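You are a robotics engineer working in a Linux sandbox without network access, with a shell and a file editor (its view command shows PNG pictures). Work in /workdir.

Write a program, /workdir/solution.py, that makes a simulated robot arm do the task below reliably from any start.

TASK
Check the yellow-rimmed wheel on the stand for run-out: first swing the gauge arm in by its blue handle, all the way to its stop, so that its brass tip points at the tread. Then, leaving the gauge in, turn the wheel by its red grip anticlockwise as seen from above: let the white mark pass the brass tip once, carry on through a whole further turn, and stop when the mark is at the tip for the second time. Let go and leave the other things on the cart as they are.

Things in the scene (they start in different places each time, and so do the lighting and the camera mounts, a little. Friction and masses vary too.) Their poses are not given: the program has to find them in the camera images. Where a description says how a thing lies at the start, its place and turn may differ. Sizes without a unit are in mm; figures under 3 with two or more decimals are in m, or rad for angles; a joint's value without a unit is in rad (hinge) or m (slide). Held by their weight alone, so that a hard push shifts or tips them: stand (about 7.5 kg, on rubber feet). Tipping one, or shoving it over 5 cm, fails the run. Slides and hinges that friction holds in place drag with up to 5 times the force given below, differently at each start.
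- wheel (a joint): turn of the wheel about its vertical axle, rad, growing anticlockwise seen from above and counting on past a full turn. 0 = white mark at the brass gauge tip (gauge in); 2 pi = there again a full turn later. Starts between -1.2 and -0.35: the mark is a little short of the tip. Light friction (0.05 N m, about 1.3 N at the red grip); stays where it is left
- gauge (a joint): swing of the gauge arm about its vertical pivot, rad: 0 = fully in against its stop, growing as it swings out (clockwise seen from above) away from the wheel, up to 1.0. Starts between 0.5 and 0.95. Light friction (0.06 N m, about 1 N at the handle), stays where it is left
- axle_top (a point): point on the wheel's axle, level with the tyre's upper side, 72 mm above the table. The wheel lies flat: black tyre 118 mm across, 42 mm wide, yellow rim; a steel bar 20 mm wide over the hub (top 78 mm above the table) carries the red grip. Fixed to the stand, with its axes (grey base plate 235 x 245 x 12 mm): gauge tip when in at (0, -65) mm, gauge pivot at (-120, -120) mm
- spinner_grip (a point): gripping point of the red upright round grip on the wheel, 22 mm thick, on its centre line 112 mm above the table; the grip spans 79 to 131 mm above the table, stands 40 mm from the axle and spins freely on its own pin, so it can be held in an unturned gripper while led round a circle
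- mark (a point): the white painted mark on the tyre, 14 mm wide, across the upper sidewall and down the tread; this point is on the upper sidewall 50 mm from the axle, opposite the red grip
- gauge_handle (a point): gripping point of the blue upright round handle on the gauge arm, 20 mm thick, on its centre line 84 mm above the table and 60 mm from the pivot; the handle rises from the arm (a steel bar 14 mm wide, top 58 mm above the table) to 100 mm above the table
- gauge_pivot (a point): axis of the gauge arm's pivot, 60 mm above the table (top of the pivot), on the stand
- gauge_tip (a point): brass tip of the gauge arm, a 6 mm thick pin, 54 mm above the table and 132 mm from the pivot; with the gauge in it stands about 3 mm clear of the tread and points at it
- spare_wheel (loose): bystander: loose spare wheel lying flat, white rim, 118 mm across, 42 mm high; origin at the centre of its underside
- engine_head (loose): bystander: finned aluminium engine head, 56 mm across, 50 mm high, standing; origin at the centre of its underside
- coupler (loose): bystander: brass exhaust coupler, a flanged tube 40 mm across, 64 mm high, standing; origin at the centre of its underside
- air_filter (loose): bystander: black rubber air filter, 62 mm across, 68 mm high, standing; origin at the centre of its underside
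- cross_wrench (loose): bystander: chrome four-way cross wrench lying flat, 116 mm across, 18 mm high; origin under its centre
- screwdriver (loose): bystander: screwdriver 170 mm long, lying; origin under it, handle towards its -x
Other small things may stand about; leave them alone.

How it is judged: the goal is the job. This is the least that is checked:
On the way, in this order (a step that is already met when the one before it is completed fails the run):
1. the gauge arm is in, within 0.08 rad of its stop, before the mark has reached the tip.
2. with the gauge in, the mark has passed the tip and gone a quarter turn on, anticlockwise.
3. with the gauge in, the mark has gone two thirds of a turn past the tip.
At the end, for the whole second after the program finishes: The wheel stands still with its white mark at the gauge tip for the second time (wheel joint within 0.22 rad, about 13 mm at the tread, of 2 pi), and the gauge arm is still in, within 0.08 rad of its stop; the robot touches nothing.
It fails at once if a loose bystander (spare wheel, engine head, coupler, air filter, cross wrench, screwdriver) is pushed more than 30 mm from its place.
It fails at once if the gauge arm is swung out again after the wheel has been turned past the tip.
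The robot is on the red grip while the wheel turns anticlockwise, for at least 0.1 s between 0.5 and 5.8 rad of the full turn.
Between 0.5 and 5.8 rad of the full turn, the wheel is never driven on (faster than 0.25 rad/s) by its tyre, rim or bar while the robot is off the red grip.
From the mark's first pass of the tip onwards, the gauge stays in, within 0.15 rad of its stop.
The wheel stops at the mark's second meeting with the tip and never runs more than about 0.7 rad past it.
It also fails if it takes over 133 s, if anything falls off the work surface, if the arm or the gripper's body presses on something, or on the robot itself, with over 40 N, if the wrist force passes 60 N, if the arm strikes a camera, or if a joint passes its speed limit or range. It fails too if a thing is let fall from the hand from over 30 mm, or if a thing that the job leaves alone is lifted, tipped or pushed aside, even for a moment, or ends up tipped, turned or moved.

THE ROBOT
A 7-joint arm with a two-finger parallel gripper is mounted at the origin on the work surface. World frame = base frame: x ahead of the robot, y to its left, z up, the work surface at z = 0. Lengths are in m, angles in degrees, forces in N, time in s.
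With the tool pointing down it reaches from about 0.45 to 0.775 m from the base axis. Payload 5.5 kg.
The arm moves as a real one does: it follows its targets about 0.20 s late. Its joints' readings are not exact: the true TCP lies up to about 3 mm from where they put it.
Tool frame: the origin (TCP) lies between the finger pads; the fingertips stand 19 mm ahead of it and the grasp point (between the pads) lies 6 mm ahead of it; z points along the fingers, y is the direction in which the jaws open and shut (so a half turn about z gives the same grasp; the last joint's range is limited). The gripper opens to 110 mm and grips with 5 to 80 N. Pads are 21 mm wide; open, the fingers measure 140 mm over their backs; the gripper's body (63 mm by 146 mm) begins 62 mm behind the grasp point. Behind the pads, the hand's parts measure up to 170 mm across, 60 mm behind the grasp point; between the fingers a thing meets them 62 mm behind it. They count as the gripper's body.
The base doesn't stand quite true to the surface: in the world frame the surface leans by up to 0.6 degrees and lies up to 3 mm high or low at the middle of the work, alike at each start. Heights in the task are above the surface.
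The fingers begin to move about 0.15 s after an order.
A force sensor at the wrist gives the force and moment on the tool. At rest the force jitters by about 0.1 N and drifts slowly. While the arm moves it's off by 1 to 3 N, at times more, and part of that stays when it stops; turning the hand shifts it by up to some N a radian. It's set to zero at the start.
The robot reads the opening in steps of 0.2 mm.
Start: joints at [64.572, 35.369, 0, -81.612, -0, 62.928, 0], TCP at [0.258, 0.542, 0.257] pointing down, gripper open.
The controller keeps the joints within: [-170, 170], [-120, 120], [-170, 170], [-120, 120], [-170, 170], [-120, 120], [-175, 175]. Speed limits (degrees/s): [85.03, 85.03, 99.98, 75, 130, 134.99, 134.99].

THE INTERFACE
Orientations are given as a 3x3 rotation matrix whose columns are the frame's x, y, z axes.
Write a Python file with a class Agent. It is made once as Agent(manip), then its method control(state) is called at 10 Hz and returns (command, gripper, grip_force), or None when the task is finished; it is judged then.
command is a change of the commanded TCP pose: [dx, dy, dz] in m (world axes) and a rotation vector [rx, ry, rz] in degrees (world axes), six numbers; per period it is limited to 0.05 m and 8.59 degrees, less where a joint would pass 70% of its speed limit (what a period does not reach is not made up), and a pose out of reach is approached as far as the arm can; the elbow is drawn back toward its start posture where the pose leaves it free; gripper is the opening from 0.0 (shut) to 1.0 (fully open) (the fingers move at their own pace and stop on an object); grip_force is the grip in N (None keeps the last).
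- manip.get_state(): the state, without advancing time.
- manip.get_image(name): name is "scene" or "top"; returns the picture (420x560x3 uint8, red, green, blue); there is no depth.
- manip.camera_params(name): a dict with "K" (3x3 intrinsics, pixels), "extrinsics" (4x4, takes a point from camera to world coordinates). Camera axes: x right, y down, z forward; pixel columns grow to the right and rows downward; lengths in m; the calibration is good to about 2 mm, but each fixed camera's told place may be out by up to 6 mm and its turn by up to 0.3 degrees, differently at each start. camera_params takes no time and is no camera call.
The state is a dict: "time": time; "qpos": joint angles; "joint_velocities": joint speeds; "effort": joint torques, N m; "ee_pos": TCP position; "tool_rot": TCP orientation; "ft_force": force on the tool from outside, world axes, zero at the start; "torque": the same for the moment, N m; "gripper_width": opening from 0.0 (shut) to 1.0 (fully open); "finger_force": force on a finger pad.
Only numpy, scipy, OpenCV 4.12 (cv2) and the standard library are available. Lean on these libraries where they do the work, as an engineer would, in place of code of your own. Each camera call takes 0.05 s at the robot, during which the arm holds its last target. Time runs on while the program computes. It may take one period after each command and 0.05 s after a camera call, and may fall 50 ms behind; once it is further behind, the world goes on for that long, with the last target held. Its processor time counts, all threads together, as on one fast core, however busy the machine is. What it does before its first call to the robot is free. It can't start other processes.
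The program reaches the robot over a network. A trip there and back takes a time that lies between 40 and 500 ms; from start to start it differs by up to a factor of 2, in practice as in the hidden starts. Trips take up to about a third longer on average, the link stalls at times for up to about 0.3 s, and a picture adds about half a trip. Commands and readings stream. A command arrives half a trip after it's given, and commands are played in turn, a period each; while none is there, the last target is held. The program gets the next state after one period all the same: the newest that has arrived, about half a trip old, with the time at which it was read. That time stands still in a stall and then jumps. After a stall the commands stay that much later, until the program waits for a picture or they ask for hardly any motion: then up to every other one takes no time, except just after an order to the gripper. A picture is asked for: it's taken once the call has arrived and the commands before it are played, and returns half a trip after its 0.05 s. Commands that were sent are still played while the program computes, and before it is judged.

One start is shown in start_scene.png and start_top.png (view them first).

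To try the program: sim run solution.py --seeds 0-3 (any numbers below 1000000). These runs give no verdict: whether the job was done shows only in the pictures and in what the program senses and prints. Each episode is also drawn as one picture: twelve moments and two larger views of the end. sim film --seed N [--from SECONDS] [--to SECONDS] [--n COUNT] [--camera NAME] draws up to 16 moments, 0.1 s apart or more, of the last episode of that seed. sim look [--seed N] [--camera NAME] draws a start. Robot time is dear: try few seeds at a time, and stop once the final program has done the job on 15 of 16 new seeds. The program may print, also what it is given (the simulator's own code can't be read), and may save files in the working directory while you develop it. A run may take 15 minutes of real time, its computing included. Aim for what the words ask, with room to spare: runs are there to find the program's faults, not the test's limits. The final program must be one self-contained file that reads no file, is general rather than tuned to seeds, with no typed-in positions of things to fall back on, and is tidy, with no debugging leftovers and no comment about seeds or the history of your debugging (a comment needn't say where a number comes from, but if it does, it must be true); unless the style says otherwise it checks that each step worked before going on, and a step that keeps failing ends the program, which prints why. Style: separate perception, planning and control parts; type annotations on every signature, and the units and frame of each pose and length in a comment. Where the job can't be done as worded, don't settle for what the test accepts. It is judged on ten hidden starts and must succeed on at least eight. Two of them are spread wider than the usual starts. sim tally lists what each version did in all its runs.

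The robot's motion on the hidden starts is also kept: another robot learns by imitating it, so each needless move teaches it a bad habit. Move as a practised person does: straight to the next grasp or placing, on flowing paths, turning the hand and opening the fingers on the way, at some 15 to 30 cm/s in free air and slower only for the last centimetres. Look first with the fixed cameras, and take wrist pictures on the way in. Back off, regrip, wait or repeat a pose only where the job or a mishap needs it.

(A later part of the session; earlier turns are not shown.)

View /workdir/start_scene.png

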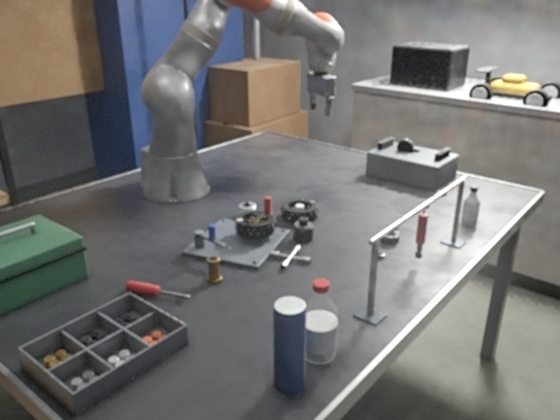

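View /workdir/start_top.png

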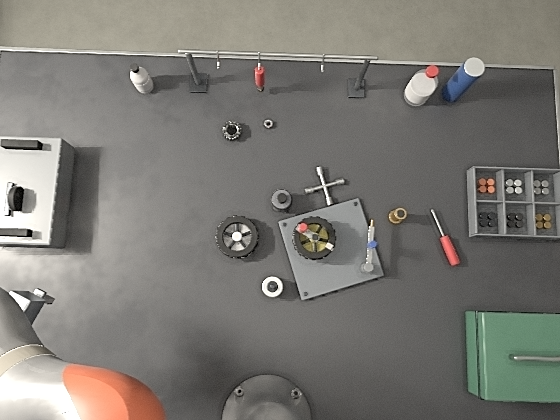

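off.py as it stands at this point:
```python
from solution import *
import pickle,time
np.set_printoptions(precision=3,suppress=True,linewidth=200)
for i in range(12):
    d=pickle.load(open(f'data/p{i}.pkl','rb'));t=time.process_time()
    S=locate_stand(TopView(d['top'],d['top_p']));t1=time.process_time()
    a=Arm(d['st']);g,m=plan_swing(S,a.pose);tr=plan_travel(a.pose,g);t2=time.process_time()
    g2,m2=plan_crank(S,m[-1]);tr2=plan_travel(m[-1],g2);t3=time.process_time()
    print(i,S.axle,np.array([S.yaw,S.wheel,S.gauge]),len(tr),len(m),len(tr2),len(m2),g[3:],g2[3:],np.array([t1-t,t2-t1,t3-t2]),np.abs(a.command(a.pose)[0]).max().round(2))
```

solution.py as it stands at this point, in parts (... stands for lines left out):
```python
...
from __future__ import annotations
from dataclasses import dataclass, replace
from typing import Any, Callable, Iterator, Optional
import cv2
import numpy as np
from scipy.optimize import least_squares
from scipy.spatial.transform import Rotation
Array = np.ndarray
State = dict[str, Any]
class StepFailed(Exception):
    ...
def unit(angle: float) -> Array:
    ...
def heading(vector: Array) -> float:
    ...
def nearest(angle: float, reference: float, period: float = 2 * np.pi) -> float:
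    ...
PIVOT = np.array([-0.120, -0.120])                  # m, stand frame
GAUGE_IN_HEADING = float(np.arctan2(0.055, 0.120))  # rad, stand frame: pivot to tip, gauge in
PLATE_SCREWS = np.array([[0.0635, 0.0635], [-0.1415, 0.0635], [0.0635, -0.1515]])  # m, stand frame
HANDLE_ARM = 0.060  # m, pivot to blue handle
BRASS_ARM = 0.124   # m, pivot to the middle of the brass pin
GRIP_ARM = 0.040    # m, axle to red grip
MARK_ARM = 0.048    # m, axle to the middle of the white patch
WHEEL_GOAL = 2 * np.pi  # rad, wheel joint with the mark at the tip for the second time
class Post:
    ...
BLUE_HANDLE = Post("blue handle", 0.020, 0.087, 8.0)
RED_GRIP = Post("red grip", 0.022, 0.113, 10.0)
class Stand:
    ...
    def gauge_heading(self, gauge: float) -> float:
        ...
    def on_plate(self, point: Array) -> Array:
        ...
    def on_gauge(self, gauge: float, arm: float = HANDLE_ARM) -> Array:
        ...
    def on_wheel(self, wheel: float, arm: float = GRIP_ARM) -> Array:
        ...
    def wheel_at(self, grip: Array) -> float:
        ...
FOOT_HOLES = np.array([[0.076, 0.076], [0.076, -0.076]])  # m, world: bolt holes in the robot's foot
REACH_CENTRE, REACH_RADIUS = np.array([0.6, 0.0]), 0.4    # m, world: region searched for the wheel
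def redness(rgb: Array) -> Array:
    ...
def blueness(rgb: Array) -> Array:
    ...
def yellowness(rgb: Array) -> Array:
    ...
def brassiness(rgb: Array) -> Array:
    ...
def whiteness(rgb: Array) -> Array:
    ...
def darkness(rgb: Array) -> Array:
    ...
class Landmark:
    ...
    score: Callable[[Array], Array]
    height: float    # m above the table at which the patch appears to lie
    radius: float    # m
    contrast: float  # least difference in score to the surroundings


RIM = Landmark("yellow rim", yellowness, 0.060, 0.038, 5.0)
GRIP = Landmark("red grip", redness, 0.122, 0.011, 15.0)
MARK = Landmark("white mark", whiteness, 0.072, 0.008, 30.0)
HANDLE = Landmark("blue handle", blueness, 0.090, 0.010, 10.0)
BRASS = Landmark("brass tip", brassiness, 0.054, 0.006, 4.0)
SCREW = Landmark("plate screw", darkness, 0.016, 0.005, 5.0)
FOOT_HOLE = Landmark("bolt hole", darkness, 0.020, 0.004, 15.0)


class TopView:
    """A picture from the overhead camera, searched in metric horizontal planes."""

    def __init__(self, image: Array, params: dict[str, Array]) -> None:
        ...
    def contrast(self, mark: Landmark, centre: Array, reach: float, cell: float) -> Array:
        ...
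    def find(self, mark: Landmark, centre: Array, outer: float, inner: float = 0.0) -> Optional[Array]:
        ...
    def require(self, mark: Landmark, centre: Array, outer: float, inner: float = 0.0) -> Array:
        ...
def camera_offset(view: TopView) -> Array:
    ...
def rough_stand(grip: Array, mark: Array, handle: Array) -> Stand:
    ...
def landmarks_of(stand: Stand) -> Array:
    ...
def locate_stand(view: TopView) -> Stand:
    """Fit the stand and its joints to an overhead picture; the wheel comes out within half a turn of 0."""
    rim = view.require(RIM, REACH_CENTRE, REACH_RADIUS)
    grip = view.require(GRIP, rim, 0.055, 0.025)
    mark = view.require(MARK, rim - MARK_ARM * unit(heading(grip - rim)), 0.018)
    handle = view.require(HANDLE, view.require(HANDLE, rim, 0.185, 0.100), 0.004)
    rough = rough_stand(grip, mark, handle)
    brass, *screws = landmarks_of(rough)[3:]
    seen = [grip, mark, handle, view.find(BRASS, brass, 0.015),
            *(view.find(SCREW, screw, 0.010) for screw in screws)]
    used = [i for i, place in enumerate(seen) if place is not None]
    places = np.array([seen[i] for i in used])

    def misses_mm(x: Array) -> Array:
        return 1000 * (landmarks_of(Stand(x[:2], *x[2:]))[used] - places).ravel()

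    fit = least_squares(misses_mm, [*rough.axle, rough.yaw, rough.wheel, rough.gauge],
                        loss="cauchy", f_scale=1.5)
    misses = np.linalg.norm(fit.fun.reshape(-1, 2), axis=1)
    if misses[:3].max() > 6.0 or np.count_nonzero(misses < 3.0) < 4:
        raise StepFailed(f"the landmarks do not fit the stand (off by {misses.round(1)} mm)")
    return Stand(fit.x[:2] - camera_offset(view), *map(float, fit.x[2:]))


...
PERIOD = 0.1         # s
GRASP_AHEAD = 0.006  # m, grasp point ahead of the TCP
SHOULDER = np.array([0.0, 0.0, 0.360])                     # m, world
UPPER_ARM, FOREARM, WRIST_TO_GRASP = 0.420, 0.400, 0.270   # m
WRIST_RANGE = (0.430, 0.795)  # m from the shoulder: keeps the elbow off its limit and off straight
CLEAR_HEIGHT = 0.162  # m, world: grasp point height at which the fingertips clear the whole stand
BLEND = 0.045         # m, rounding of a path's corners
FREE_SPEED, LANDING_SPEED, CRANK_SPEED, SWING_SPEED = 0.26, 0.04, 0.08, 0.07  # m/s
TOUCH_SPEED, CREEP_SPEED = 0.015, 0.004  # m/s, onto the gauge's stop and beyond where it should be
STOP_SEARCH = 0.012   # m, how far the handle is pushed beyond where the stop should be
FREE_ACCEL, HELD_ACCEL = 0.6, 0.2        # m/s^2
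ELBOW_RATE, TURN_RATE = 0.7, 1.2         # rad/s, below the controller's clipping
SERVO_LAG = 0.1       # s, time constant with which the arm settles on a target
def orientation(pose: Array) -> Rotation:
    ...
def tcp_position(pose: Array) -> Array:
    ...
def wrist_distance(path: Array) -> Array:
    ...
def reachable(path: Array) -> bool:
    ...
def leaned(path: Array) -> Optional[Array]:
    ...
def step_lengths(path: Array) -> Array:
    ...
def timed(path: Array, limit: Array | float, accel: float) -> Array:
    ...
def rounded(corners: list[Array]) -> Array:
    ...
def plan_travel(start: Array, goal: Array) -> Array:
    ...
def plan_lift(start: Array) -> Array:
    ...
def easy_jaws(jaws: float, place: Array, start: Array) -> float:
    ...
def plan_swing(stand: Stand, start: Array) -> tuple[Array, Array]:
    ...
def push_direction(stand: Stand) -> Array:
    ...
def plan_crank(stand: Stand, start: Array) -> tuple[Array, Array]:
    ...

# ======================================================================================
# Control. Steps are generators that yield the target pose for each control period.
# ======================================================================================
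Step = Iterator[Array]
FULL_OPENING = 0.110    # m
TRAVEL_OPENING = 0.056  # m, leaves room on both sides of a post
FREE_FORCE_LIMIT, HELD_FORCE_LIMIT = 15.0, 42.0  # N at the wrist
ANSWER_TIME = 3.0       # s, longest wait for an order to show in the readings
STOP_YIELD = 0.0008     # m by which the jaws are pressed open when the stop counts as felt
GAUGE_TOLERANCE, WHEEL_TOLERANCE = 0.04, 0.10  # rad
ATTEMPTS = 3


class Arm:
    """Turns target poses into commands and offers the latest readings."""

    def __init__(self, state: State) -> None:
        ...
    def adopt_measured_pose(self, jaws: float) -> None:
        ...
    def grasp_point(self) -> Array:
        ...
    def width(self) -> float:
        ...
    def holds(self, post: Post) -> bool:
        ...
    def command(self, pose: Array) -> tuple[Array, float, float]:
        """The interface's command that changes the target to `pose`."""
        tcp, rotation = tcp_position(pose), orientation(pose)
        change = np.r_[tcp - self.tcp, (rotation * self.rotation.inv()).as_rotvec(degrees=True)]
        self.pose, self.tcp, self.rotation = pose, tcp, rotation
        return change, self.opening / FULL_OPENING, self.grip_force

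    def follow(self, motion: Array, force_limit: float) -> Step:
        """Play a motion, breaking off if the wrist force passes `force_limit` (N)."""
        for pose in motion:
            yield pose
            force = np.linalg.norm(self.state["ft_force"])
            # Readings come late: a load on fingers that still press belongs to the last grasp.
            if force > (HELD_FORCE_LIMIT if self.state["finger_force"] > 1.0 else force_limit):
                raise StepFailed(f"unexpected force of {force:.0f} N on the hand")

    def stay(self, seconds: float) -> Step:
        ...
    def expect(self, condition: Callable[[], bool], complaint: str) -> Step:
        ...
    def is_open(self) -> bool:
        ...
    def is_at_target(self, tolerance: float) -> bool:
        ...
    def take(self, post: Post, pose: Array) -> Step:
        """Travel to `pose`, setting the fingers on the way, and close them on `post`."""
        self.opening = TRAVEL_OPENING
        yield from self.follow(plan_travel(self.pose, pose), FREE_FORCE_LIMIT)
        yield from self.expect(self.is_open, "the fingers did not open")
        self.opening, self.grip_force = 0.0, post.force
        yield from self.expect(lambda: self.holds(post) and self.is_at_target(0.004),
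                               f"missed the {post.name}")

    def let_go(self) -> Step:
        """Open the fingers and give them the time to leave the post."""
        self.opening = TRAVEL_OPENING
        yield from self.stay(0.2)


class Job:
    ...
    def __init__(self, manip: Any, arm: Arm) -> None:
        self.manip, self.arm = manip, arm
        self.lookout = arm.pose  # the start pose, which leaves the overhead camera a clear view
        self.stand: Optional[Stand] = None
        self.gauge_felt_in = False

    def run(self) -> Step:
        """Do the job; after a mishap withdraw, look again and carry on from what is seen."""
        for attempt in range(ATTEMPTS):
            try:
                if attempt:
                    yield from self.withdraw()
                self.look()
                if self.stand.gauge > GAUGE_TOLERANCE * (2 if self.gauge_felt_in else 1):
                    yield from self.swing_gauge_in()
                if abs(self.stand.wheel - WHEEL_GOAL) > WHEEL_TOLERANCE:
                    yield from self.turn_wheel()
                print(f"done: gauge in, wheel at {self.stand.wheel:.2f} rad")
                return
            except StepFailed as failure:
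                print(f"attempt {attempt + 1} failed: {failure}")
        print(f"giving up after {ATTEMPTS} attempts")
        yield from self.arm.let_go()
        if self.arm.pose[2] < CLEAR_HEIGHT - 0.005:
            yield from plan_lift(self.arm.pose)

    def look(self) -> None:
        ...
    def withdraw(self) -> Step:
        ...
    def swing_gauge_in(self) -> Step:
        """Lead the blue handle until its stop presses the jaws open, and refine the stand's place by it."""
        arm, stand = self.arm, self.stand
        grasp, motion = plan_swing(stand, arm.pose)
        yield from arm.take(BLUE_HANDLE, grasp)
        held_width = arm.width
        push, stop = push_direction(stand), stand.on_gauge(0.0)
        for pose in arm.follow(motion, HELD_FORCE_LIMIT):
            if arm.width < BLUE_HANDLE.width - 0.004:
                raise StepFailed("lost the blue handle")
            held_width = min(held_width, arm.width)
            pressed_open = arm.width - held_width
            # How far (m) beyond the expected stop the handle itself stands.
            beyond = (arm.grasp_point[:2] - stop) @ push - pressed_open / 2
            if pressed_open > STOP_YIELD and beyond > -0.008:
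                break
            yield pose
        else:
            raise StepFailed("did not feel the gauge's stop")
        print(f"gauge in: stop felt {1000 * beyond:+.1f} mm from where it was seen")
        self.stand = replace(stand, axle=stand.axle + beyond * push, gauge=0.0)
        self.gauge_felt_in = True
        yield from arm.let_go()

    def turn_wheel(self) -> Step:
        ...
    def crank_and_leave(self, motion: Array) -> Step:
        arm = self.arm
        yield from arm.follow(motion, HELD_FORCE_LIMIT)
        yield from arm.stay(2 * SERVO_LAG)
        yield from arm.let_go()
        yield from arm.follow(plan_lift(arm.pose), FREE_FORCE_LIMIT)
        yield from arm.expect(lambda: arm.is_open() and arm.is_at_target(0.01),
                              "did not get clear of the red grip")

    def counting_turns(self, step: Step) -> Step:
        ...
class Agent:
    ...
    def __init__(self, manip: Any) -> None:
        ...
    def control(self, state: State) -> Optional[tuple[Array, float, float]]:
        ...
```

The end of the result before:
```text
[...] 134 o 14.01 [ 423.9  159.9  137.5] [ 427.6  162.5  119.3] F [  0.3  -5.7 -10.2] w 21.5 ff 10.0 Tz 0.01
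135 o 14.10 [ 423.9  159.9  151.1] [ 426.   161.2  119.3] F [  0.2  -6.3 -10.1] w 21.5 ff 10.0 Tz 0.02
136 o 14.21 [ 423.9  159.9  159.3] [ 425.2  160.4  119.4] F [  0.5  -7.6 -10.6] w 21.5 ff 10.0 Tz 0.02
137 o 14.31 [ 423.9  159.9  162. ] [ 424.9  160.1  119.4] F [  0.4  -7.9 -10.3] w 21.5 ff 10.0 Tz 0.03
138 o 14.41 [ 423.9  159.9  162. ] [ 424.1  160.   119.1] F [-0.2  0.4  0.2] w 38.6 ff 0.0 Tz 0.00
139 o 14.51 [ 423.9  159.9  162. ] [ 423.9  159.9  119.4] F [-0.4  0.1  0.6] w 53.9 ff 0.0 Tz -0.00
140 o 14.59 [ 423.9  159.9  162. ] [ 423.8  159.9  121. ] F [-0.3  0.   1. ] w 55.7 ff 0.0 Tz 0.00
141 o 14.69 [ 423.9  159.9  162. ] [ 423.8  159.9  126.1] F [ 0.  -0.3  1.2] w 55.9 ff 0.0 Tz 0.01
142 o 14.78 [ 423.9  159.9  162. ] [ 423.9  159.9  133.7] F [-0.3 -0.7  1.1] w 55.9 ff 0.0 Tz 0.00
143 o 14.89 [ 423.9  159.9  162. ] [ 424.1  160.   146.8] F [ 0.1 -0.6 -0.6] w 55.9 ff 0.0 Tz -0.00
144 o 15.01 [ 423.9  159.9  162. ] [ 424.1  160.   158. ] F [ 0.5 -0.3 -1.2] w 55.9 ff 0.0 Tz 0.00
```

```bash
cd /workdir; python3 - <<'E'
s=open('solution.py').read()
def r(a,b,n=1):
    global s
    assert s.count(a)>=1,a
    s=s.replace(a,b)
r("FREE_FORCE_LIMIT, HELD_FORCE_LIMIT = 15.0, 42.0  # N at the wrist","FORCE_LIMIT = 40.0      # N at the wrist, more than the light grips can pass on\nSETTLE_TIME = 0.2       # s for the arm to catch up with its target, or the fingers to leave a post")
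r('''    def follow(self, motion: Array, force_limit: float) -> Step:
        """Play a motion, breaking off if the wrist force passes `force_limit` (N)."""''','''    def follow(self, motion: Array) -> Step:
        """Play a motion, breaking off if the wrist force grows too large."""''')
r('''            # Readings come late: a load on fingers that still press belongs to the last grasp.
            if force > (HELD_FORCE_LIMIT if self.state["finger_force"] > 1.0 else force_limit):''','''            if force > FORCE_LIMIT:''')
r(", FREE_FORCE_LIMIT)",")");r(", HELD_FORCE_LIMIT)",")")
r('''        yield from self.expect(self.is_open, "the fingers did not open")
''','''        yield from self.stay(SETTLE_TIME)
        yield from self.expect(self.is_open, "the fingers did not open")
''')
r("self.stay(0.2)","self.stay(SETTLE_TIME)");r("arm.stay(2 * SERVO_LAG)","arm.stay(SETTLE_TIME)")
r("        self.gauge_felt_in = False\n","");r("        self.gauge_felt_in = True\n","")
r(" * (2 if self.gauge_felt_in else 1)","");r("= 0.04, 0.10","= 0.05, 0.10")
open('solution.py','w').write(s)
E
mkdir -p looks; time (for i in $(seq 100 179); do sim look --seed $i --camera top >/dev/null && mv pics/look_$i.png looks/; done); sim tally
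cat > lk.py <<'E'
import solution as S,numpy as np,cv2,pickle,glob
np.set_printoptions(precision=2,suppress=True,linewidth=200)
Ps=[pickle.load(open(f'data/p{i}.pkl','rb'))['top_p'] for i in range(12)]
P={'K':Ps[0]['K'],'extrinsics':np.mean([p['extrinsics'] for p in Ps],0)}
C={};o=S.TopView.contrast
def c(s,m,*a):
    r=o(s,m,*a);C.setdefault(m.name,[]).append(r.max());return r
S.TopView.contrast=c
S.camera_offset=lambda v:np.zeros(2)
ls=S.least_squares
def l(*a,**k):
    global F;F=ls(*a,**k);return F
S.least_squares=l
st=pickle.load(open('data/p0.pkl','rb'))['st']
for f in sorted(glob.glob('looks/*.png')):
    im=cv2.imread(f)[...,::-1]
    try:
        s=S.locate_stand(S.TopView(im,P));a=S.Arm(st)
        g,m=S.plan_swing(s,a.pose);S.plan_travel(a.pose,g);g2,m2=S.plan_crank(s,m[-1]);S.plan_travel(m[-1],g2)
        print(f,s.axle,np.array([np.hypot(*s.axle),s.yaw,s.wheel,s.gauge,g[4],g2[4]]),np.linalg.norm(F.fun.reshape(-1,2),axis=1).round(1))
    except S.StepFailed as e: print(f,'FAIL',e)
for k,v in C.items(): print(k,np.percentile(v,[0,5,50]))
E
python3 lk.py
```

```text
version 1, probe.py: 1 runs, on seeds 0; peak wrist force 0 N, highest fall 0 mm, largest shift of a thing to be left alone 0 mm
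version 2, probe.py: 11 runs, on seeds 1-11; peak wrist force 0 N, highest fall 0 mm, largest shift of a thing to be left alone 0 mm
version 3, e.py: 1 runs, on seeds 4; peak wrist force 26 N, highest fall 0 mm, largest shift of a thing to be left alone 0 mm
version 4, dev.py: 3 runs, on seeds 0-2; peak wrist force 24 N, highest fall 0 mm, largest shift of a thing to be left alone 0 mm
The program as it stands hasn't run.
mv: cannot stat 'pics/look_100.png': No such file or directory
mv: cannot stat 'pics/look_101.png': No such file or directory
mv: cannot stat 'pics/look_102.png': No such file or directory
mv: cannot stat 'pics/look_103.png': No such file or directory
mv: cannot stat 'pics/look_104.png': No such file or directory
mv: cannot stat 'pics/look_105.png': No such file or directory
mv: cannot stat 'pics/look_106.png': No such file or directory
mv: cannot stat 'pics/look_107.png': No such file or directory
mv: cannot stat 'pics/look_108.png': No such file or directory
mv: cannot stat 'pics/look_109.png': No such file or directory
mv: cannot stat 'pics/look_110.png': No such file or directory
mv: cannot stat 'pics/look_111.png': No such file or directory
mv: cannot stat 'pics/look_112.png': No such file or directory
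mv: cannot stat 'pics/look_113.png': No such file or directory
mv: cannot stat 'pics/look_114.png': No such file or directory
mv: cannot stat 'pics/look_115.png': No such file or directory
mv: cannot stat 'pics/look_116.png': No such file or directory
mv: cannot stat 'pics/look_117.png': No such file or directory
mv: cannot stat 'pics/look_118.png': No such file or directory
mv: cannot stat 'pics/look_119.png': No such file or directory
mv: cannot stat 'pics/look_120.png': No such file or directory
mv: cannot stat 'pics/look_121.png': No such file or directory
mv: cannot stat 'pics/look_122.png': No such file or directory
mv: cannot stat 'pics/look_123.png': No such file or directory
mv: cannot stat 'pics/look_124.png': No such file or directory
mv: cannot stat 'pics/look_125.png': No such file or directory
mv: cannot stat 'pics/look_126.png': No such file or directory
mv: cannot stat 'pics/look_127.png': No such file or directory
mv: cannot stat 'pics/look_128.png': No such file or directory
mv: cannot stat 'pics/look_129.png': No such file or directory
mv: cannot stat 'pics/look_130.png': No such file or directory
mv: cannot stat 'pics/look_131.png': No such file or directory
mv: cannot stat 'pics/look_132.png': No such file or directory
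mv: cannot stat 'pics/look_133.png': No such file or directory
mv: cannot stat 'pics/look_134.png': No such file or directory
mv: cannot stat 'pics/look_135.png': No such file or directory
mv: cannot stat 'pics/look_136.png': No such file or directory
mv: cannot stat 'pics/look_137.png': No such file or directory
mv: cannot stat 'pics/look_138.png': No such file or directory
mv: cannot stat 'pics/look_139.png': No such file or directory
mv: cannot stat 'pics/look_140.png': No such file or directory
mv: cannot stat 'pics/look_141.png': No such file or directory
mv: cannot stat 'pics/look_142.png': No such file or directory
mv: cannot stat 'pics/look_143.png': No such file or directory
mv: cannot stat 'pics/look_144.png': No such file or directory
mv: cannot stat 'pics/look_145.png': No such file or directory
mv: cannot stat 'pics/look_146.png': No such file or directory
mv: cannot stat 'pics/look_147.png': No such file or directory
mv: cannot stat 'pics/look_148.png': No such file or directory
mv: cannot stat 'pics/look_149.png': No such file or directory
mv: cannot stat 'pics/look_150.png': No such file or directory
mv: cannot stat 'pics/look_151.png': No such file or directory
mv: cannot stat 'pics/look_152.png': No such file or directory
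mv: cannot stat 'pics/look_153.png': No such file or directory
mv: cannot stat 'pics/look_154.png': No such file or directory
mv: cannot stat 'pics/look_155.png': No such file or directory
mv: cannot stat 'pics/look_156.png': No such file or directory
mv: cannot stat 'pics/look_157.png': No such file or directory
mv: cannot stat 'pics/look_158.png': No such file or directory
mv: cannot stat 'pics/look_159.png': No such file or directory
mv: cannot stat 'pics/look_160.png': No such file or directory
mv: cannot stat 'pics/look_161.png': No such file or directory
mv: cannot stat 'pics/look_162.png': No such file or directory
mv: cannot stat 'pics/look_163.png': No such file or directory
mv: cannot stat 'pics/look_164.png': No such file or directory
mv: cannot stat 'pics/look_165.png': No such file or directory
mv: cannot stat 'pics/look_166.png': No such file or directory
mv: cannot stat 'pics/look_167.png': No such file or directory
mv: cannot stat 'pics/look_168.png': No such file or directory
mv: cannot stat 'pics/look_169.png': No such file or directory
mv: cannot stat 'pics/look_170.png': No such file or directory
mv: cannot stat 'pics/look_171.png': No such file or directory
mv: cannot stat 'pics/look_172.png': No such file or directory
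mv: cannot stat 'pics/look_173.png': No such file or directory
mv: cannot stat 'pics/look_174.png': No such file or directory
mv: cannot stat 'pics/look_175.png': No such file or directory
mv: cannot stat 'pics/look_176.png': No such file or directory
mv: cannot stat 'pics/look_177.png': No such file or directory
mv: cannot stat 'pics/look_178.png': No such file or directory
mv: cannot stat 'pics/look_179.png': No such file or directory

real	2m4.957s
user	0m2.144s
sys	0m0.572s
```

```bash
cd /workdir; rm pics/look_1.png pics/look_2.png; mv pics/look_*.png looks/; ls looks | wc -l; python3 lk.py
```

```text
80
looks/look_10.png [0.55 0.03] [ 0.55  0.71 -0.78  0.53  0.    0.  ] [1.3 2.3 0.8 0.3 0.7 1.2 1. ]
looks/look_11.png [ 0.61 -0.07] [ 0.61  0.14 -0.99  0.59  0.    0.  ] [1.8 1.3 0.4 0.5 2.2 3.  1.8]
looks/look_12.png [0.58 0.04] [ 0.58 -0.18 -0.71  0.63  0.    0.  ] [1.  1.5 0.4 4.9 1.5 1.9 0.4]
looks/look_13.png [ 0.56 -0.  ] [ 0.56  0.4  -1.01  0.91  0.    0.  ] [0.9 1.5 0.5 0.4 0.4 0.9 0.4]
looks/look_14.png [ 0.52 -0.16] [ 0.54 -0.23 -0.55  0.55  0.    0.  ] [1.6 0.8 0.5 0.4 1.1 1.  1.8]
looks/look_15.png [0.65 0.  ] [ 0.65 -0.78 -1.13  0.74  0.    0.  ] [1.  0.7 1.3 0.4 0.9 0.8 1.6]
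looks/look_16.png [0.49 0.02] [ 0.49  0.64 -0.82  0.99  0.    0.  ] [1.3 3.  3.3 0.5 1.3 0.3 1.5]
looks/look_17.png [ 0.6  -0.17] [ 0.62  0.06 -0.68  0.86  0.    0.  ] [0.2 0.9 0.7 0.3 2.5 2.9 3. ]
looks/look_18.png [ 0.7 -0. ] [ 0.7  -0.04 -1.2   0.58  0.    0.  ] [1.8 1.6 1.3 0.5 1.  3.  4.4]
looks/look_19.png [0.59 0.04] [ 0.59  0.19 -0.77  0.81  0.    0.  ] [0.7 1.1 2.3 0.6 0.4 3.9 2.9]
looks/look_20.png [ 0.47 -0.16] [ 0.5   0.17 -0.77  0.69  0.    0.  ] [0.4 0.8 1.8 0.4 1.6 2.9 1.6]
looks/look_21.png [0.7  0.09] [ 0.7   0.19 -0.76  0.52  0.    0.  ] [2.6 0.  0.9 1.6 0.5 0.6 2.6]
looks/look_22.png [ 0.64 -0.06] [ 0.65 -0.08 -0.55  0.55  0.    0.  ] [1.4 0.2 1.5 0.4 2.  1.7 6.3]
looks/look_23.png [ 0.6  -0.14] [ 0.62 -0.05 -0.71  0.76  0.    0.  ] [1.9 0.4 0.9 0.5 0.3 0.5 1.4]
looks/look_24.png [0.58 0.05] [ 0.58  0.28 -0.71  0.87  0.    0.  ] [1.5 1.5 0.2 0.2 0.8 0.7 1. ]
looks/look_25.png [ 0.61 -0.1 ] [ 0.62 -0.34 -0.5   0.73  0.    0.  ] [0.8 0.4 0.5 0.3 0.6 2.5 0.6]
looks/look_26.png [0.67 0.01] [ 0.67 -0.19 -1.06  0.87  0.    0.  ] [0.3 0.5 1.2 0.4 1.1 0.7 1.1]
looks/look_27.png [0.57 0.13] [ 0.58  0.74 -0.65  1.    0.    0.  ] [1.1 0.8 1.2 0.5 6.5 2.2 5.9]
looks/look_28.png [0.65 0.08] [ 0.66 -0.05 -1.12  0.86  0.    0.  ] [1.8 0.4 0.4 0.4 0.3 0.8 1.1]
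looks/look_29.png [0.52 0.13] [ 0.54  0.3  -1.09  0.55  0.    0.  ] [0.7 0.6 0.4 0.9 0.5 2.1 0.5]
looks/look_3.png [0.63 0.05] [ 0.63 -0.49 -0.38  0.78  0.    0.  ] [1.2 0.9 0.9 0.2 0.7 1.1 1.7]
looks/look_30.png [0.52 0.06] [ 0.53  0.58 -0.99  0.78  0.    0.  ] [0.8 4.  1.3 0.4 0.4 2.7 3.9]
looks/look_31.png [ 0.66 -0.06] [ 0.66 -0.42 -1.13  0.78  0.    0.  ] [2.5 0.8 2.  0.3 1.2 1.  1.3]
looks/look_32.png [ 0.46 -0.16] [ 0.49  0.57 -0.54  0.87  0.    0.  ] [0.6 1.2 0.3 0.3 0.1 1.  1. ]
looks/look_33.png [ 0.5  -0.08] [ 0.51  0.09 -0.57  0.69  0.    0.  ] [0.8 0.9 0.7 0.5 1.1 0.8 3.1]
looks/look_34.png [ 0.65 -0.1 ] [ 0.66 -0.09 -1.14  0.96  0.    0.  ] [2.1 0.6 0.6 0.4 0.7 0.9 1.9]
looks/look_35.png [0.54 0.07] [ 0.55  0.1  -0.49  0.78  0.    0.  ] [2.  1.2 1.  5.  2.2 0.5 0.6]
looks/look_36.png [ 0.66 -0.03] [ 0.66 -0.06 -0.69  0.6   0.    0.  ] [1.2 0.9 1.6 0.5 3.  2.1 0.5]
looks/look_37.png [0.59 0.09] [ 0.6   0.19 -0.96  0.86  0.    0.  ] [0.6 1.3 1.1 7.1 0.9 1.1 0.4]
looks/look_38.png [ 0.55 -0.02] [ 0.56  0.17 -1.03  0.59  0.    0.  ] [2.6 3.9 2.1 0.5 0.7 0.3 1. ]
looks/look_39.png [ 0.62 -0.07] [ 0.62 -0.1  -0.5   0.76  0.    0.  ] [1.9 0.4 3.2 0.5 2.9 0.9 3.3]
looks/look_4.png [0.63 0.05] [ 0.63  0.47 -0.96  0.95  0.    0.  ] [2.5 1.3 1.2 0.6 0.8 2.7 3. ]
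looks/look_40.png [ 0.58 -0.11] [ 0.59  0.11 -0.81  0.72  0.    0.  ] [1.3 1.8 0.6 0.8 0.9 0.8 0.9]
looks/look_41.png [0.54 0.09] [ 0.55  0.74 -0.48  0.77  0.    0.  ] [0.5 2.1 0.5 0.1 1.1 0.6 1.4]
looks/look_42.png [0.67 0.1 ] [ 0.68 -0.41 -0.4   0.54  0.    0.  ] [0.7 0.6 0.1 2.  0.8 1.3 1.4]
looks/look_43.png [0.68 0.1 ] [ 0.69  0.03 -0.7   0.8   0.    0.  ] [0.5 0.7 0.7 7.1 2.7 3.4 1.1]
looks/look_44.png [0.61 0.17] [ 0.63 -0.35 -0.78  0.78  0.    0.  ] [5.4 0.1 1.8 0.5 0.7 2.  2.1]
looks/look_45.png [ 0.59 -0.12] [ 0.61  0.16 -0.55  0.96  0.    0.  ] [0.8 0.7 2.8 1.6 1.7 2.3 5.5]
looks/look_46.png [0.56 0.18] [ 0.59  0.18 -0.61  0.95  0.    0.  ] [0.7 0.5 2.  0.5 1.7 1.9 4.9]
looks/look_47.png [ 0.64 -0.02] [ 0.64  0.08 -0.95  0.55  0.    0.  ] [1.1 0.8 0.8 0.7 0.8 1.8 0.6]
looks/look_48.png [0.62 0.03] [ 0.62  0.31 -0.48  0.87  0.    0.  ] [0.4 1.2 0.7 0.5 3.8 4.8 3.9]
looks/look_49.png [ 0.57 -0.02] [ 0.57  0.12 -0.46  0.62  0.    0.  ] [1.8 1.7 0.5 0.1 0.8 1.6 1.1]
looks/look_5.png [ 0.65 -0.02] [ 0.65 -0.44 -0.62  0.7   0.    0.  ] [0.5 0.4 0.8 0.5 1.6 2.7 1. ]
looks/look_50.png [0.48 0.09] [ 0.49  0.57 -0.55  0.64  0.    0.  ] [1.1 2.8 0.4 0.5 1.8 0.7 1. ]
looks/look_51.png [ 0.45 -0.04] [ 0.45  0.51 -0.88  0.97  0.    0.12] [0.6 2.8 1.7 0.8 1.3 0.7 0.6]
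looks/look_52.png [ 0.49 -0.09] [ 0.5   0.41 -0.84  0.61  0.    0.  ] [0.6 2.6 1.2 0.6 0.9 0.8 1.1]
looks/look_53.png [0.67 0.21] [ 0.7  -0.01 -0.65  0.87  0.    0.  ] [0.9 3.2 1.2 0.5 3.  1.4 3.5]
looks/look_54.png [ 0.58 -0.1 ] [ 0.59  0.26 -0.8   0.72  0.    0.  ] [2.8 0.1 1.4 0.4 0.4 2.7 1.6]
looks/look_55.png [ 0.57 -0.1 ] [ 0.58 -0.03 -0.74  0.87  0.    0.  ] [0.8 0.6 0.7 0.3 0.8 0.3 0.6]
looks/look_56.png [0.51 0.11] [ 0.52  0.31 -0.89  0.93  0.    0.  ] [1.3 2.1 1.4 1.  2.1 0.7 2. ]
looks/look_57.png [0.66 0.03] [ 0.66 -0.26 -0.44  0.55  0.    0.  ] [0.3 1.5 0.7 0.3 0.3 0.3 0.6]
looks/look_58.png [0.47 0.1 ] [ 0.48  0.4  -0.99  0.89  0.    0.  ] [0.5 0.9 0.5 0.4 2.1 4.4 1.2]
looks/look_59.png [ 0.54 -0.19] [ 0.57 -0.28 -0.98  0.84  0.    0.  ] [1.1 0.7 0.1 0.5 0.5 1.2 0.4]
looks/look_6.png [ 0.6  -0.01] [ 0.6   0.24 -0.47  0.6   0.    0.  ] [0.5 1.2 1.  0.4 0.8 1.  3. ]
looks/look_60.png [0.59 0.13] [ 0.6  -0.22 -0.92  0.93  0.    0.  ] [1.6 0.8 1.4 0.5 0.9 0.6 0.2]
looks/look_61.png [0.54 0.07] [ 0.55  0.21 -0.58  0.98  0.    0.  ] [0.5 1.3 0.5 0.2 0.2 5.  1.2]
looks/look_62.png [0.64 0.01] [ 0.64 -0.43 -0.35  0.67  0.    0.  ] [1.3 1.7 1.2 0.5 1.4 2.9 0.9]
looks/look_63.png [0.63 0.1 ] [ 0.63  0.61 -0.66  0.68  0.    0.  ] [1.9 0.6 1.9 0.5 1.8 0.2 1.5]
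looks/look_64.png [0.58 0.17] [ 0.6   0.08 -0.71  0.57  0.    0.  ] [0.2 0.4 0.6 1.3 0.4 2.6 1.1]
looks/look_65.png [0.5  0.04] [ 0.5   0.63 -1.2   0.78  0.    0.  ] [0.7 1.9 0.8 0.3 0.9 0.8 0.8]
looks/look_66.png [ 0.63 -0.08] [ 0.63  0.53 -0.98  0.76  0.    0.  ] [1.  0.6 1.1 3.3 0.9 0.3 2.5]
looks/look_67.png [ 0.69 -0.07] [ 0.69 -0.47 -1.08  0.94  0.    0.  ] [3.  0.8 1.9 0.7 1.6 0.4 0.9]
looks/look_68.png [ 0.65 -0.01] [ 0.65 -0.   -0.47  0.56  0.    0.  ] [0.8 1.1 1.  0.2 0.8 1.  0.6]
looks/look_69.png [ 0.61 -0.1 ] [ 0.62 -0.54 -0.41  0.81  0.    0.  ] [0.3 0.6 0.1 0.5 0.6 0.4 0.7]
looks/look_7.png [0.63 0.15] [ 0.65 -0.41 -0.89  0.87  0.    0.  ] [2.1 1.2 0.6 2.5 3.2 0.4 2.2]
looks/look_70.png [0.55 0.13] [ 0.56  0.17 -0.53  0.67  0.    0.  ] [0.3 1.  0.6 0.4 1.4 2.3 0.3]
looks/look_71.png [0.54 0.01] [ 0.54  0.81 -0.7   0.66  0.    0.  ] [1.4 1.2 0.7 1.6 0.9 0.7 1.9]
looks/look_72.png [0.48 0.18] [ 0.51  0.41 -1.03  0.6   0.    0.  ] [0.5 1.8 1.2 3.  1.7 0.6 0.6]
looks/look_73.png [0.51 0.19] [ 0.55  0.94 -1.04  0.98  0.    0.  ] [1.  3.2 2.8 0.5 2.7 0.3 0.7]
looks/look_74.png [0.65 0.02] [ 0.65  0.02 -0.51  0.77  0.    0.  ] [0.5 0.7 1.  1.2 1.3 0.1 1.3]
looks/look_75.png [0.6  0.13] [ 0.62  0.38 -0.8   0.69  0.    0.  ] [1.6 0.5 0.6 3.7 0.8 2.7 2. ]
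looks/look_76.png [0.56 0.08] [ 0.57 -0.04 -0.92  0.83  0.    0.  ] [2.  0.9 1.3 0.6 0.4 0.7 2. ]
looks/look_77.png [0.54 0.16] [ 0.56  0.4  -1.11  0.75  0.    0.  ] [1.6 1.1 0.4 0.7 0.4 0.4 1.1]
looks/look_78.png [0.56 0.07] [ 0.57  0.18 -1.1   0.64  0.    0.  ] [1.1 1.3 0.8 0.7 2.1 0.9 0.5]
looks/look_79.png [0.51 0.  ] [ 0.51  0.6  -0.5   0.68  0.    0.  ] [1.7 1.1 2.2 0.4 1.5 2.  0.9]
looks/look_8.png [0.64 0.14] [ 0.66 -0.01 -0.88  0.61  0.    0.  ] [2.6 0.4 0.1 0.2 1.2 0.4 2.7]
looks/look_80.png [ 0.56 -0.01] [ 0.56  0.25 -0.5   0.58  0.    0.  ] [1.  1.2 0.6 0.2 1.5 0.6 1.9]
looks/look_81.png [ 0.52 -0.04] [ 0.52  0.57 -0.95  0.8   0.    0.  ] [2.3 1.4 1.3 1.1 1.5 1.3 1.1]
looks/look_82.png [0.64 0.19] [ 0.66 -0.26 -0.58  0.55  0.    0.  ] [0.9 0.4 1.8 2.5 2.6 3.6 0.4]
looks/look_9.png [ 0.57 -0.  ] [ 0.57  0.03 -0.38  0.56  0.    0.  ] [1.1 2.3 1.2 5.6 1.4 1.1 0.4]
yellow rim [12.4  15.63 20.22]
red grip [41.47 42.65 49.48]
white mark [ 97.31  99.99 107.09]
blue handle [27.97 30.56 37.01]
brass tip [ 7.96  8.61 10.38]
plate screw [ 6.12  8.54 15.53]
```

```bash
cd /workdir; cat > ov.py <<'E'
import solution as S,numpy as np,cv2,pickle,sys
Ps=[pickle.load(open(f'data/p{i}.pkl','rb'))['top_p'] for i in range(12)]
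P={'K':Ps[0]['K'],'extrinsics':np.mean([p['extrinsics'] for p in Ps],0)}
S.camera_offset=lambda v:np.zeros(2)
o=S.TopView.find;L=[]
def f(s,m,*a):
    r=o(s,m,*a);L.append((m,r));return r
S.TopView.find=f
ims=[]
for n in sys.argv[1:]:
    L.clear()
    if n[0]=='p': d=pickle.load(open(f'data/{n}.pkl','rb'));im=d['top'];v=S.TopView(im,d['top_p'])
    else: im=cv2.imread(f'looks/look_{n}.png')[...,::-1];v=S.TopView(im,P)
    s=S.locate_stand(v)
    def px(p,z): q=v.projection@np.r_[p,z,1];return q[:2]/q[2]
    c=px(s.on_plate(np.array([-.04,-.045])),.03).astype(int)-65
    z=cv2.resize(np.ascontiguousarray(im[c[1]:c[1]+130,c[0]:c[0]+130]),None,fx=4,fy=4,interpolation=cv2.INTER_CUBIC)
    for m,r in L:
        if r is not None: cv2.drawMarker(z,tuple(((px(r,m.height)-c+.5)*4).astype(int).tolist()),(0,255,0),0,7)
    for p,h in zip(S.landmarks_of(s),[.122,.072,.09,.054,.016,.016,.016]): cv2.circle(z,tuple(((px(p,h)-c+.5)*4).astype(int).tolist()),4,(255,0,255))
    ims.append(z)
cv2.imwrite('pics/z.png',np.vstack([np.hstack(ims[k:k+3]) for k in range(0,len(ims),3)])[...,::-1])
E
python3 ov.py 44 37 43 30 38 27 16 22 p2
```

View /workdir/pics/z.png

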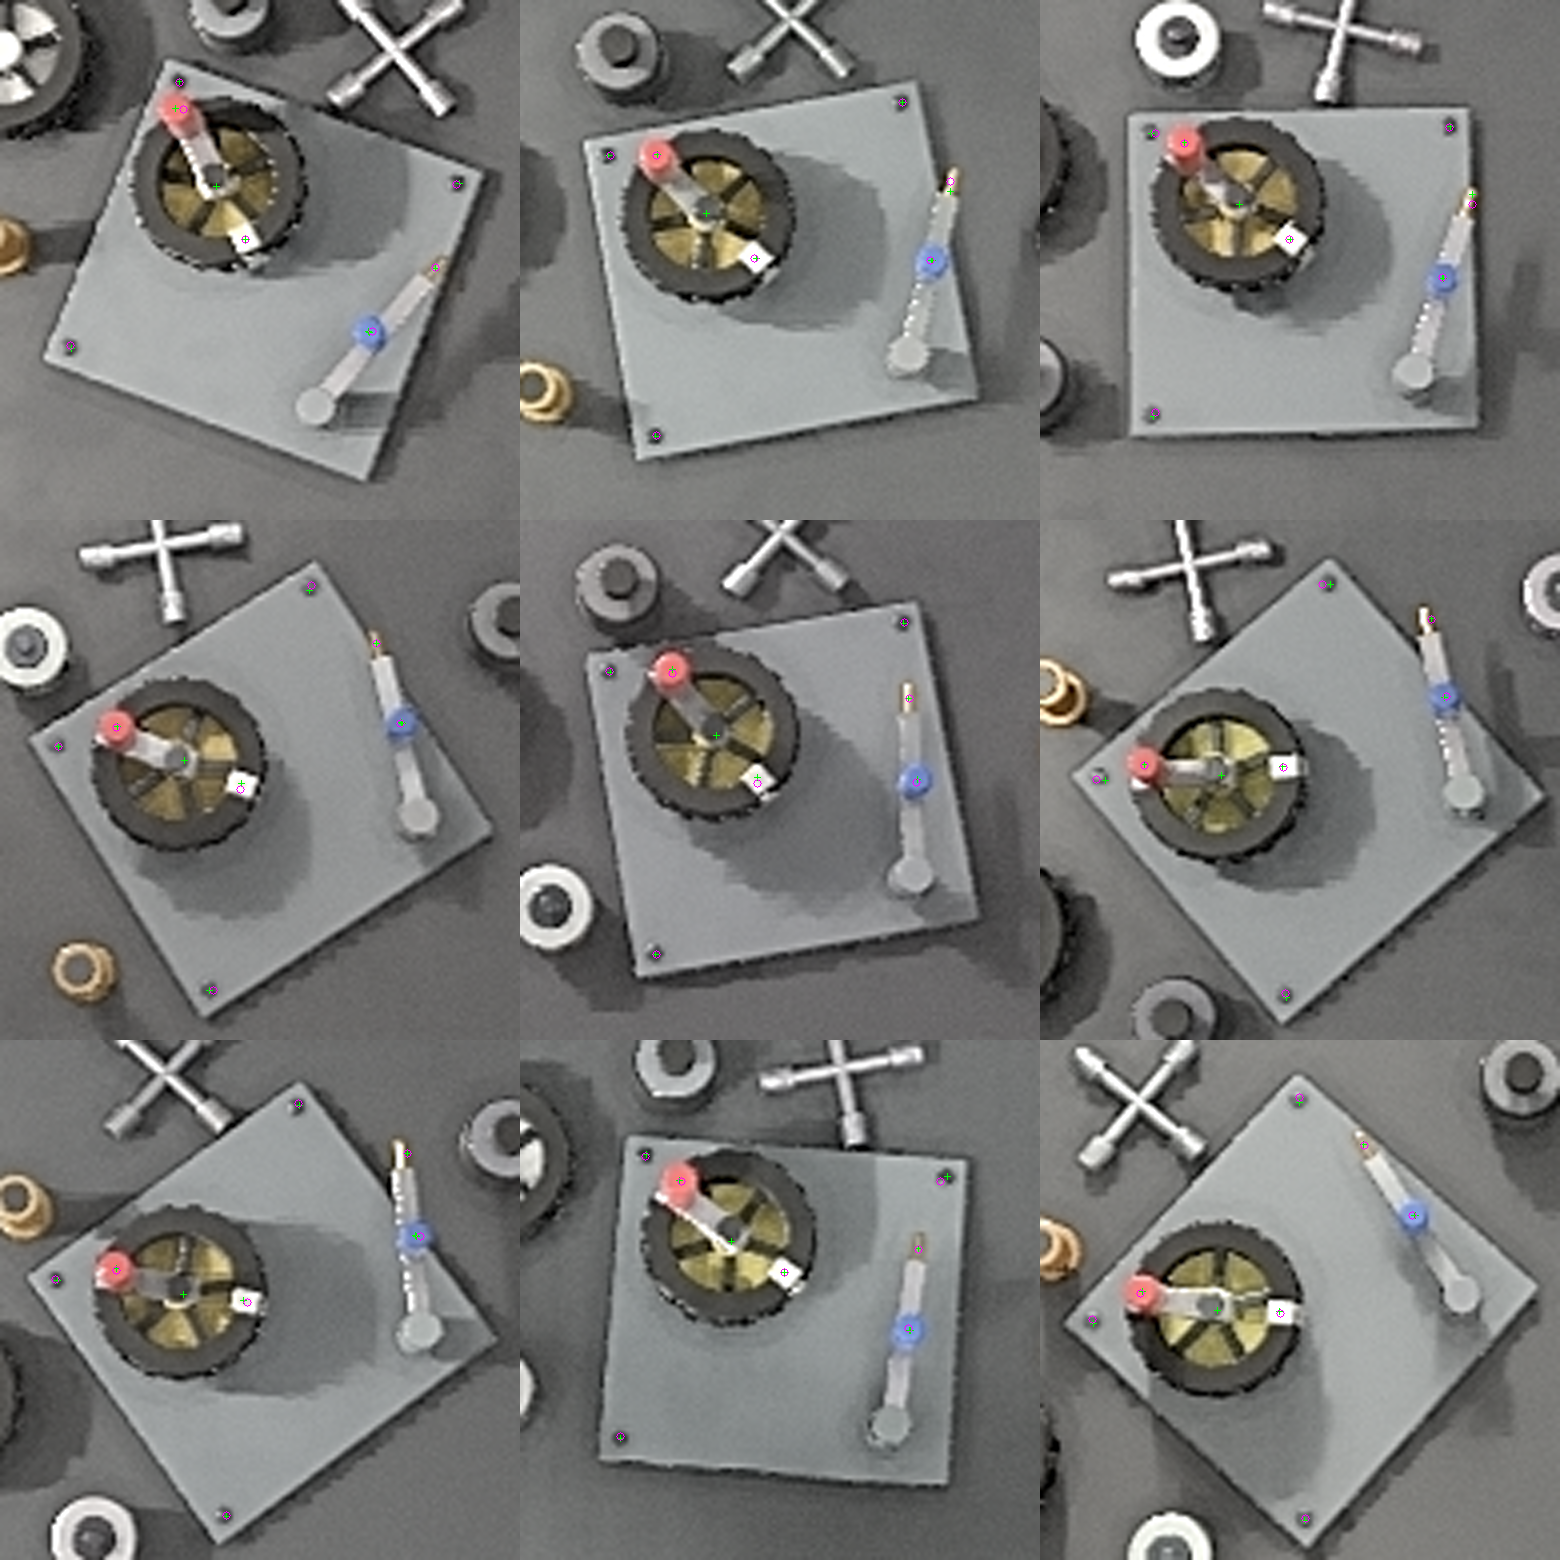

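```bash
cd /workdir; cat > tune.py <<'E'
import solution as S,numpy as np,cv2,pickle,glob
from dataclasses import replace
np.set_printoptions(precision=2,suppress=True,linewidth=200)
D=[pickle.load(open(f'data/p{i}.pkl','rb')) for i in range(12)]
P={'K':D[0]['top_p']['K'],'extrinsics':np.mean([d['top_p']['extrinsics'] for d in D],0)}
V=[S.TopView(d['top'],d['top_p']) for d in D]+[S.TopView(cv2.imread(f)[...,::-1],P) for f in sorted(glob.glob('looks/*.png'))]
S.camera_offset=lambda v:np.zeros(2)
ls=S.least_squares
def l(*a,**k):
    global F;F=ls(*a,**k);return F
S.least_squares=l
def ev(t):
    R=[]
    for v in V:
        try:S.locate_stand(v)
        except S.StepFailed: pass
        if len(F.fun)==14:R.append(np.linalg.norm(F.fun.reshape(-1,2),axis=1))
    R=np.array(R);print(t,len(R),np.sqrt((R**2).mean(0)),R.max(0),'cal',np.sqrt((R[:12]**2).mean()).round(2))
ev('base')
for n,rs in dict(MARK=[.0095,.011],GRIP=[.0125,.014],HANDLE=[.012],SCREW=[.006,.007],BRASS=[.008,.01]).items():
    o=getattr(S,n)
    for r in rs: setattr(S,n,replace(o,radius=r));ev((n,r))
    setattr(S,n,o)
E
python3 tune.py
```

```text
base 92 [1.42 1.4  1.23 1.7  1.58 1.77 2.02] [5.4  4.02 3.33 7.1  6.45 4.98 6.34] cal 0.92
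('MARK', 0.0095) 92 [1.29 1.08 1.22 1.67 1.56 1.8  2.01] [4.54 3.19 3.25 7.44 6.18 4.83 6.09] cal 0.9
('MARK', 0.011) 92 [1.2  1.09 1.21 1.74 1.54 1.82 2.01] [2.85 2.77 3.32 7.18 5.67 4.58 6.2 ] cal 0.89
('GRIP', 0.0125) 92 [1.38 1.41 1.24 1.69 1.56 1.75 2.03] [4.55 4.26 3.3  7.08 6.19 4.83 6.38] cal 0.9
('GRIP', 0.014) 92 [1.51 1.36 1.25 1.64 1.58 1.72 2.06] [3.8  3.83 3.4  6.99 6.19 4.72 6.42] cal 0.99
('HANDLE', 0.012) 92 [1.42 1.41 1.27 1.69 1.59 1.77 2.01] [5.29 4.06 3.59 7.08 6.41 4.98 6.3 ] cal 0.9
('SCREW', 0.006) 92 [1.39 1.35 1.23 1.7  1.33 1.66 1.88] [5.3  3.96 3.27 7.37 3.19 4.33 6.25] cal 0.86
('SCREW', 0.007) 92 [1.39 1.41 1.23 1.71 1.25 1.65 1.78] [4.79 4.98 3.13 7.36 3.4  4.39 5.68] cal 0.91
('BRASS', 0.008) 92 [1.59 1.55 1.25 1.57 1.48 1.7  1.94] [7.31 5.14 4.25 6.57 5.96 4.95 6.25] cal 1.05
('BRASS', 0.01) 92 [1.54 1.56 1.17 1.19 1.49 1.7  1.92] [6.42 5.75 3.34 6.48 5.8  4.92 6.19] cal 1.01
```

```bash
cd /workdir; python3 - <<'E'
s=open('solution.py').read()
def r(a,b):
    global s
    assert s.count(a)==1,a
    s=s.replace(a,b)
r("whiteness, 0.072, 0.008,","whiteness, 0.072, 0.0105,")
r("redness, 0.122, 0.011,","redness, 0.122, 0.012,")
r("darkness, 0.016, 0.005, 5.0","darkness, 0.016, 0.006, 4.0")
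r("misses[:3].max() > 6.0 or np.count_nonzero(misses < 3.0) < 4","misses[:3].max() > 8.0 or np.count_nonzero(misses < 4.0) < 4")
open('solution.py','w').write(s)
E
python3 lk.py | grep -E "FAIL|^[a-z]+ [a-z]+ \["; sed -i '/^for n,rs/,$d' tune.py; python3 tune.py
# look_51 (nearest stand) is seed 148; look_18 (farthest) 115; look_73 (most turned) 170
cat solution.py devtail.py > dev.py; for s in 148 115 170; do sim run dev.py --seeds $s; done
```

```text
yellow rim [12.4  15.63 20.22]
red grip [43.19 44.21 52.2 ]
white mark [108.04 109.12 121.49]
blue handle [27.97 30.56 37.01]
brass tip [ 7.95  8.61 10.38]
plate screw [ 6.82 10.45 17.46]
base 92 [1.26 1.01 1.21 1.69 1.36 1.71 1.85] [2.98 3.19 3.26 7.18 3.68 4.32 6.11] cal 0.86
seed 148: ran (22.15 s, 0.12 s of it while the program computed)
  peaks (forces smoothed over 0.04 s; joint_speed as a share of its limit): {'wrist_N': 24.83, 'joint_speed': 0.38}
  printed:
    seen [ 0.4653 -0.0321] [ 0.47 -0.87  0.96]
    gauge in: stop felt -3.1 mm from where it was seen
    done: gauge in, wheel at 6.28 rad
    t_end 15.4333 est [ 0.468 -0.034] 0.47
    TRUTH wheel -0.019 gauge 0.007 axle [ 0.4649 -0.0324]
    log 4
seed 148 drawn, picture: /workdir/pics/film_17_148.png
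1 run
seed 115: ran (23.23 s, 0.12 s of it while the program computed)
  peaks (forces smoothed over 0.04 s; joint_speed as a share of its limit): {'wrist_N': 21.55, 'joint_speed': 0.51}
  printed:
    seen [ 0.6735 -0.0039] [-0.07 -1.2   0.56]
    gauge in: stop felt -2.2 mm from where it was seen
    done: gauge in, wheel at 6.28 rad
    t_end 15.875 est [ 0.674 -0.006] -0.07
    TRUTH wheel -0.029 gauge 0.013 axle [ 0.6731 -0.0037]
    log 5
seed 115 drawn, picture: /workdir/pics/film_18_115.png
1 run
seed 170: ran (21.2 s, 0.12 s of it while the program computed)
  peaks (forces smoothed over 0.04 s; joint_speed as a share of its limit): {'wrist_N': 23.76, 'joint_speed': 0.37}
  printed:
    seen [0.5237 0.2017] [ 0.94 -1.05  0.99]
    gauge in: stop felt -1.5 mm from where it was seen
    done: gauge in, wheel at 6.28 rad
    t_end 14.975 est [0.525 0.201] 0.94
    TRUTH wheel -0.011 gauge 0.013 axle [0.5232 0.2015]
    log 6
seed 170 drawn, picture: /workdir/pics/film_19_170.png
1 run
```

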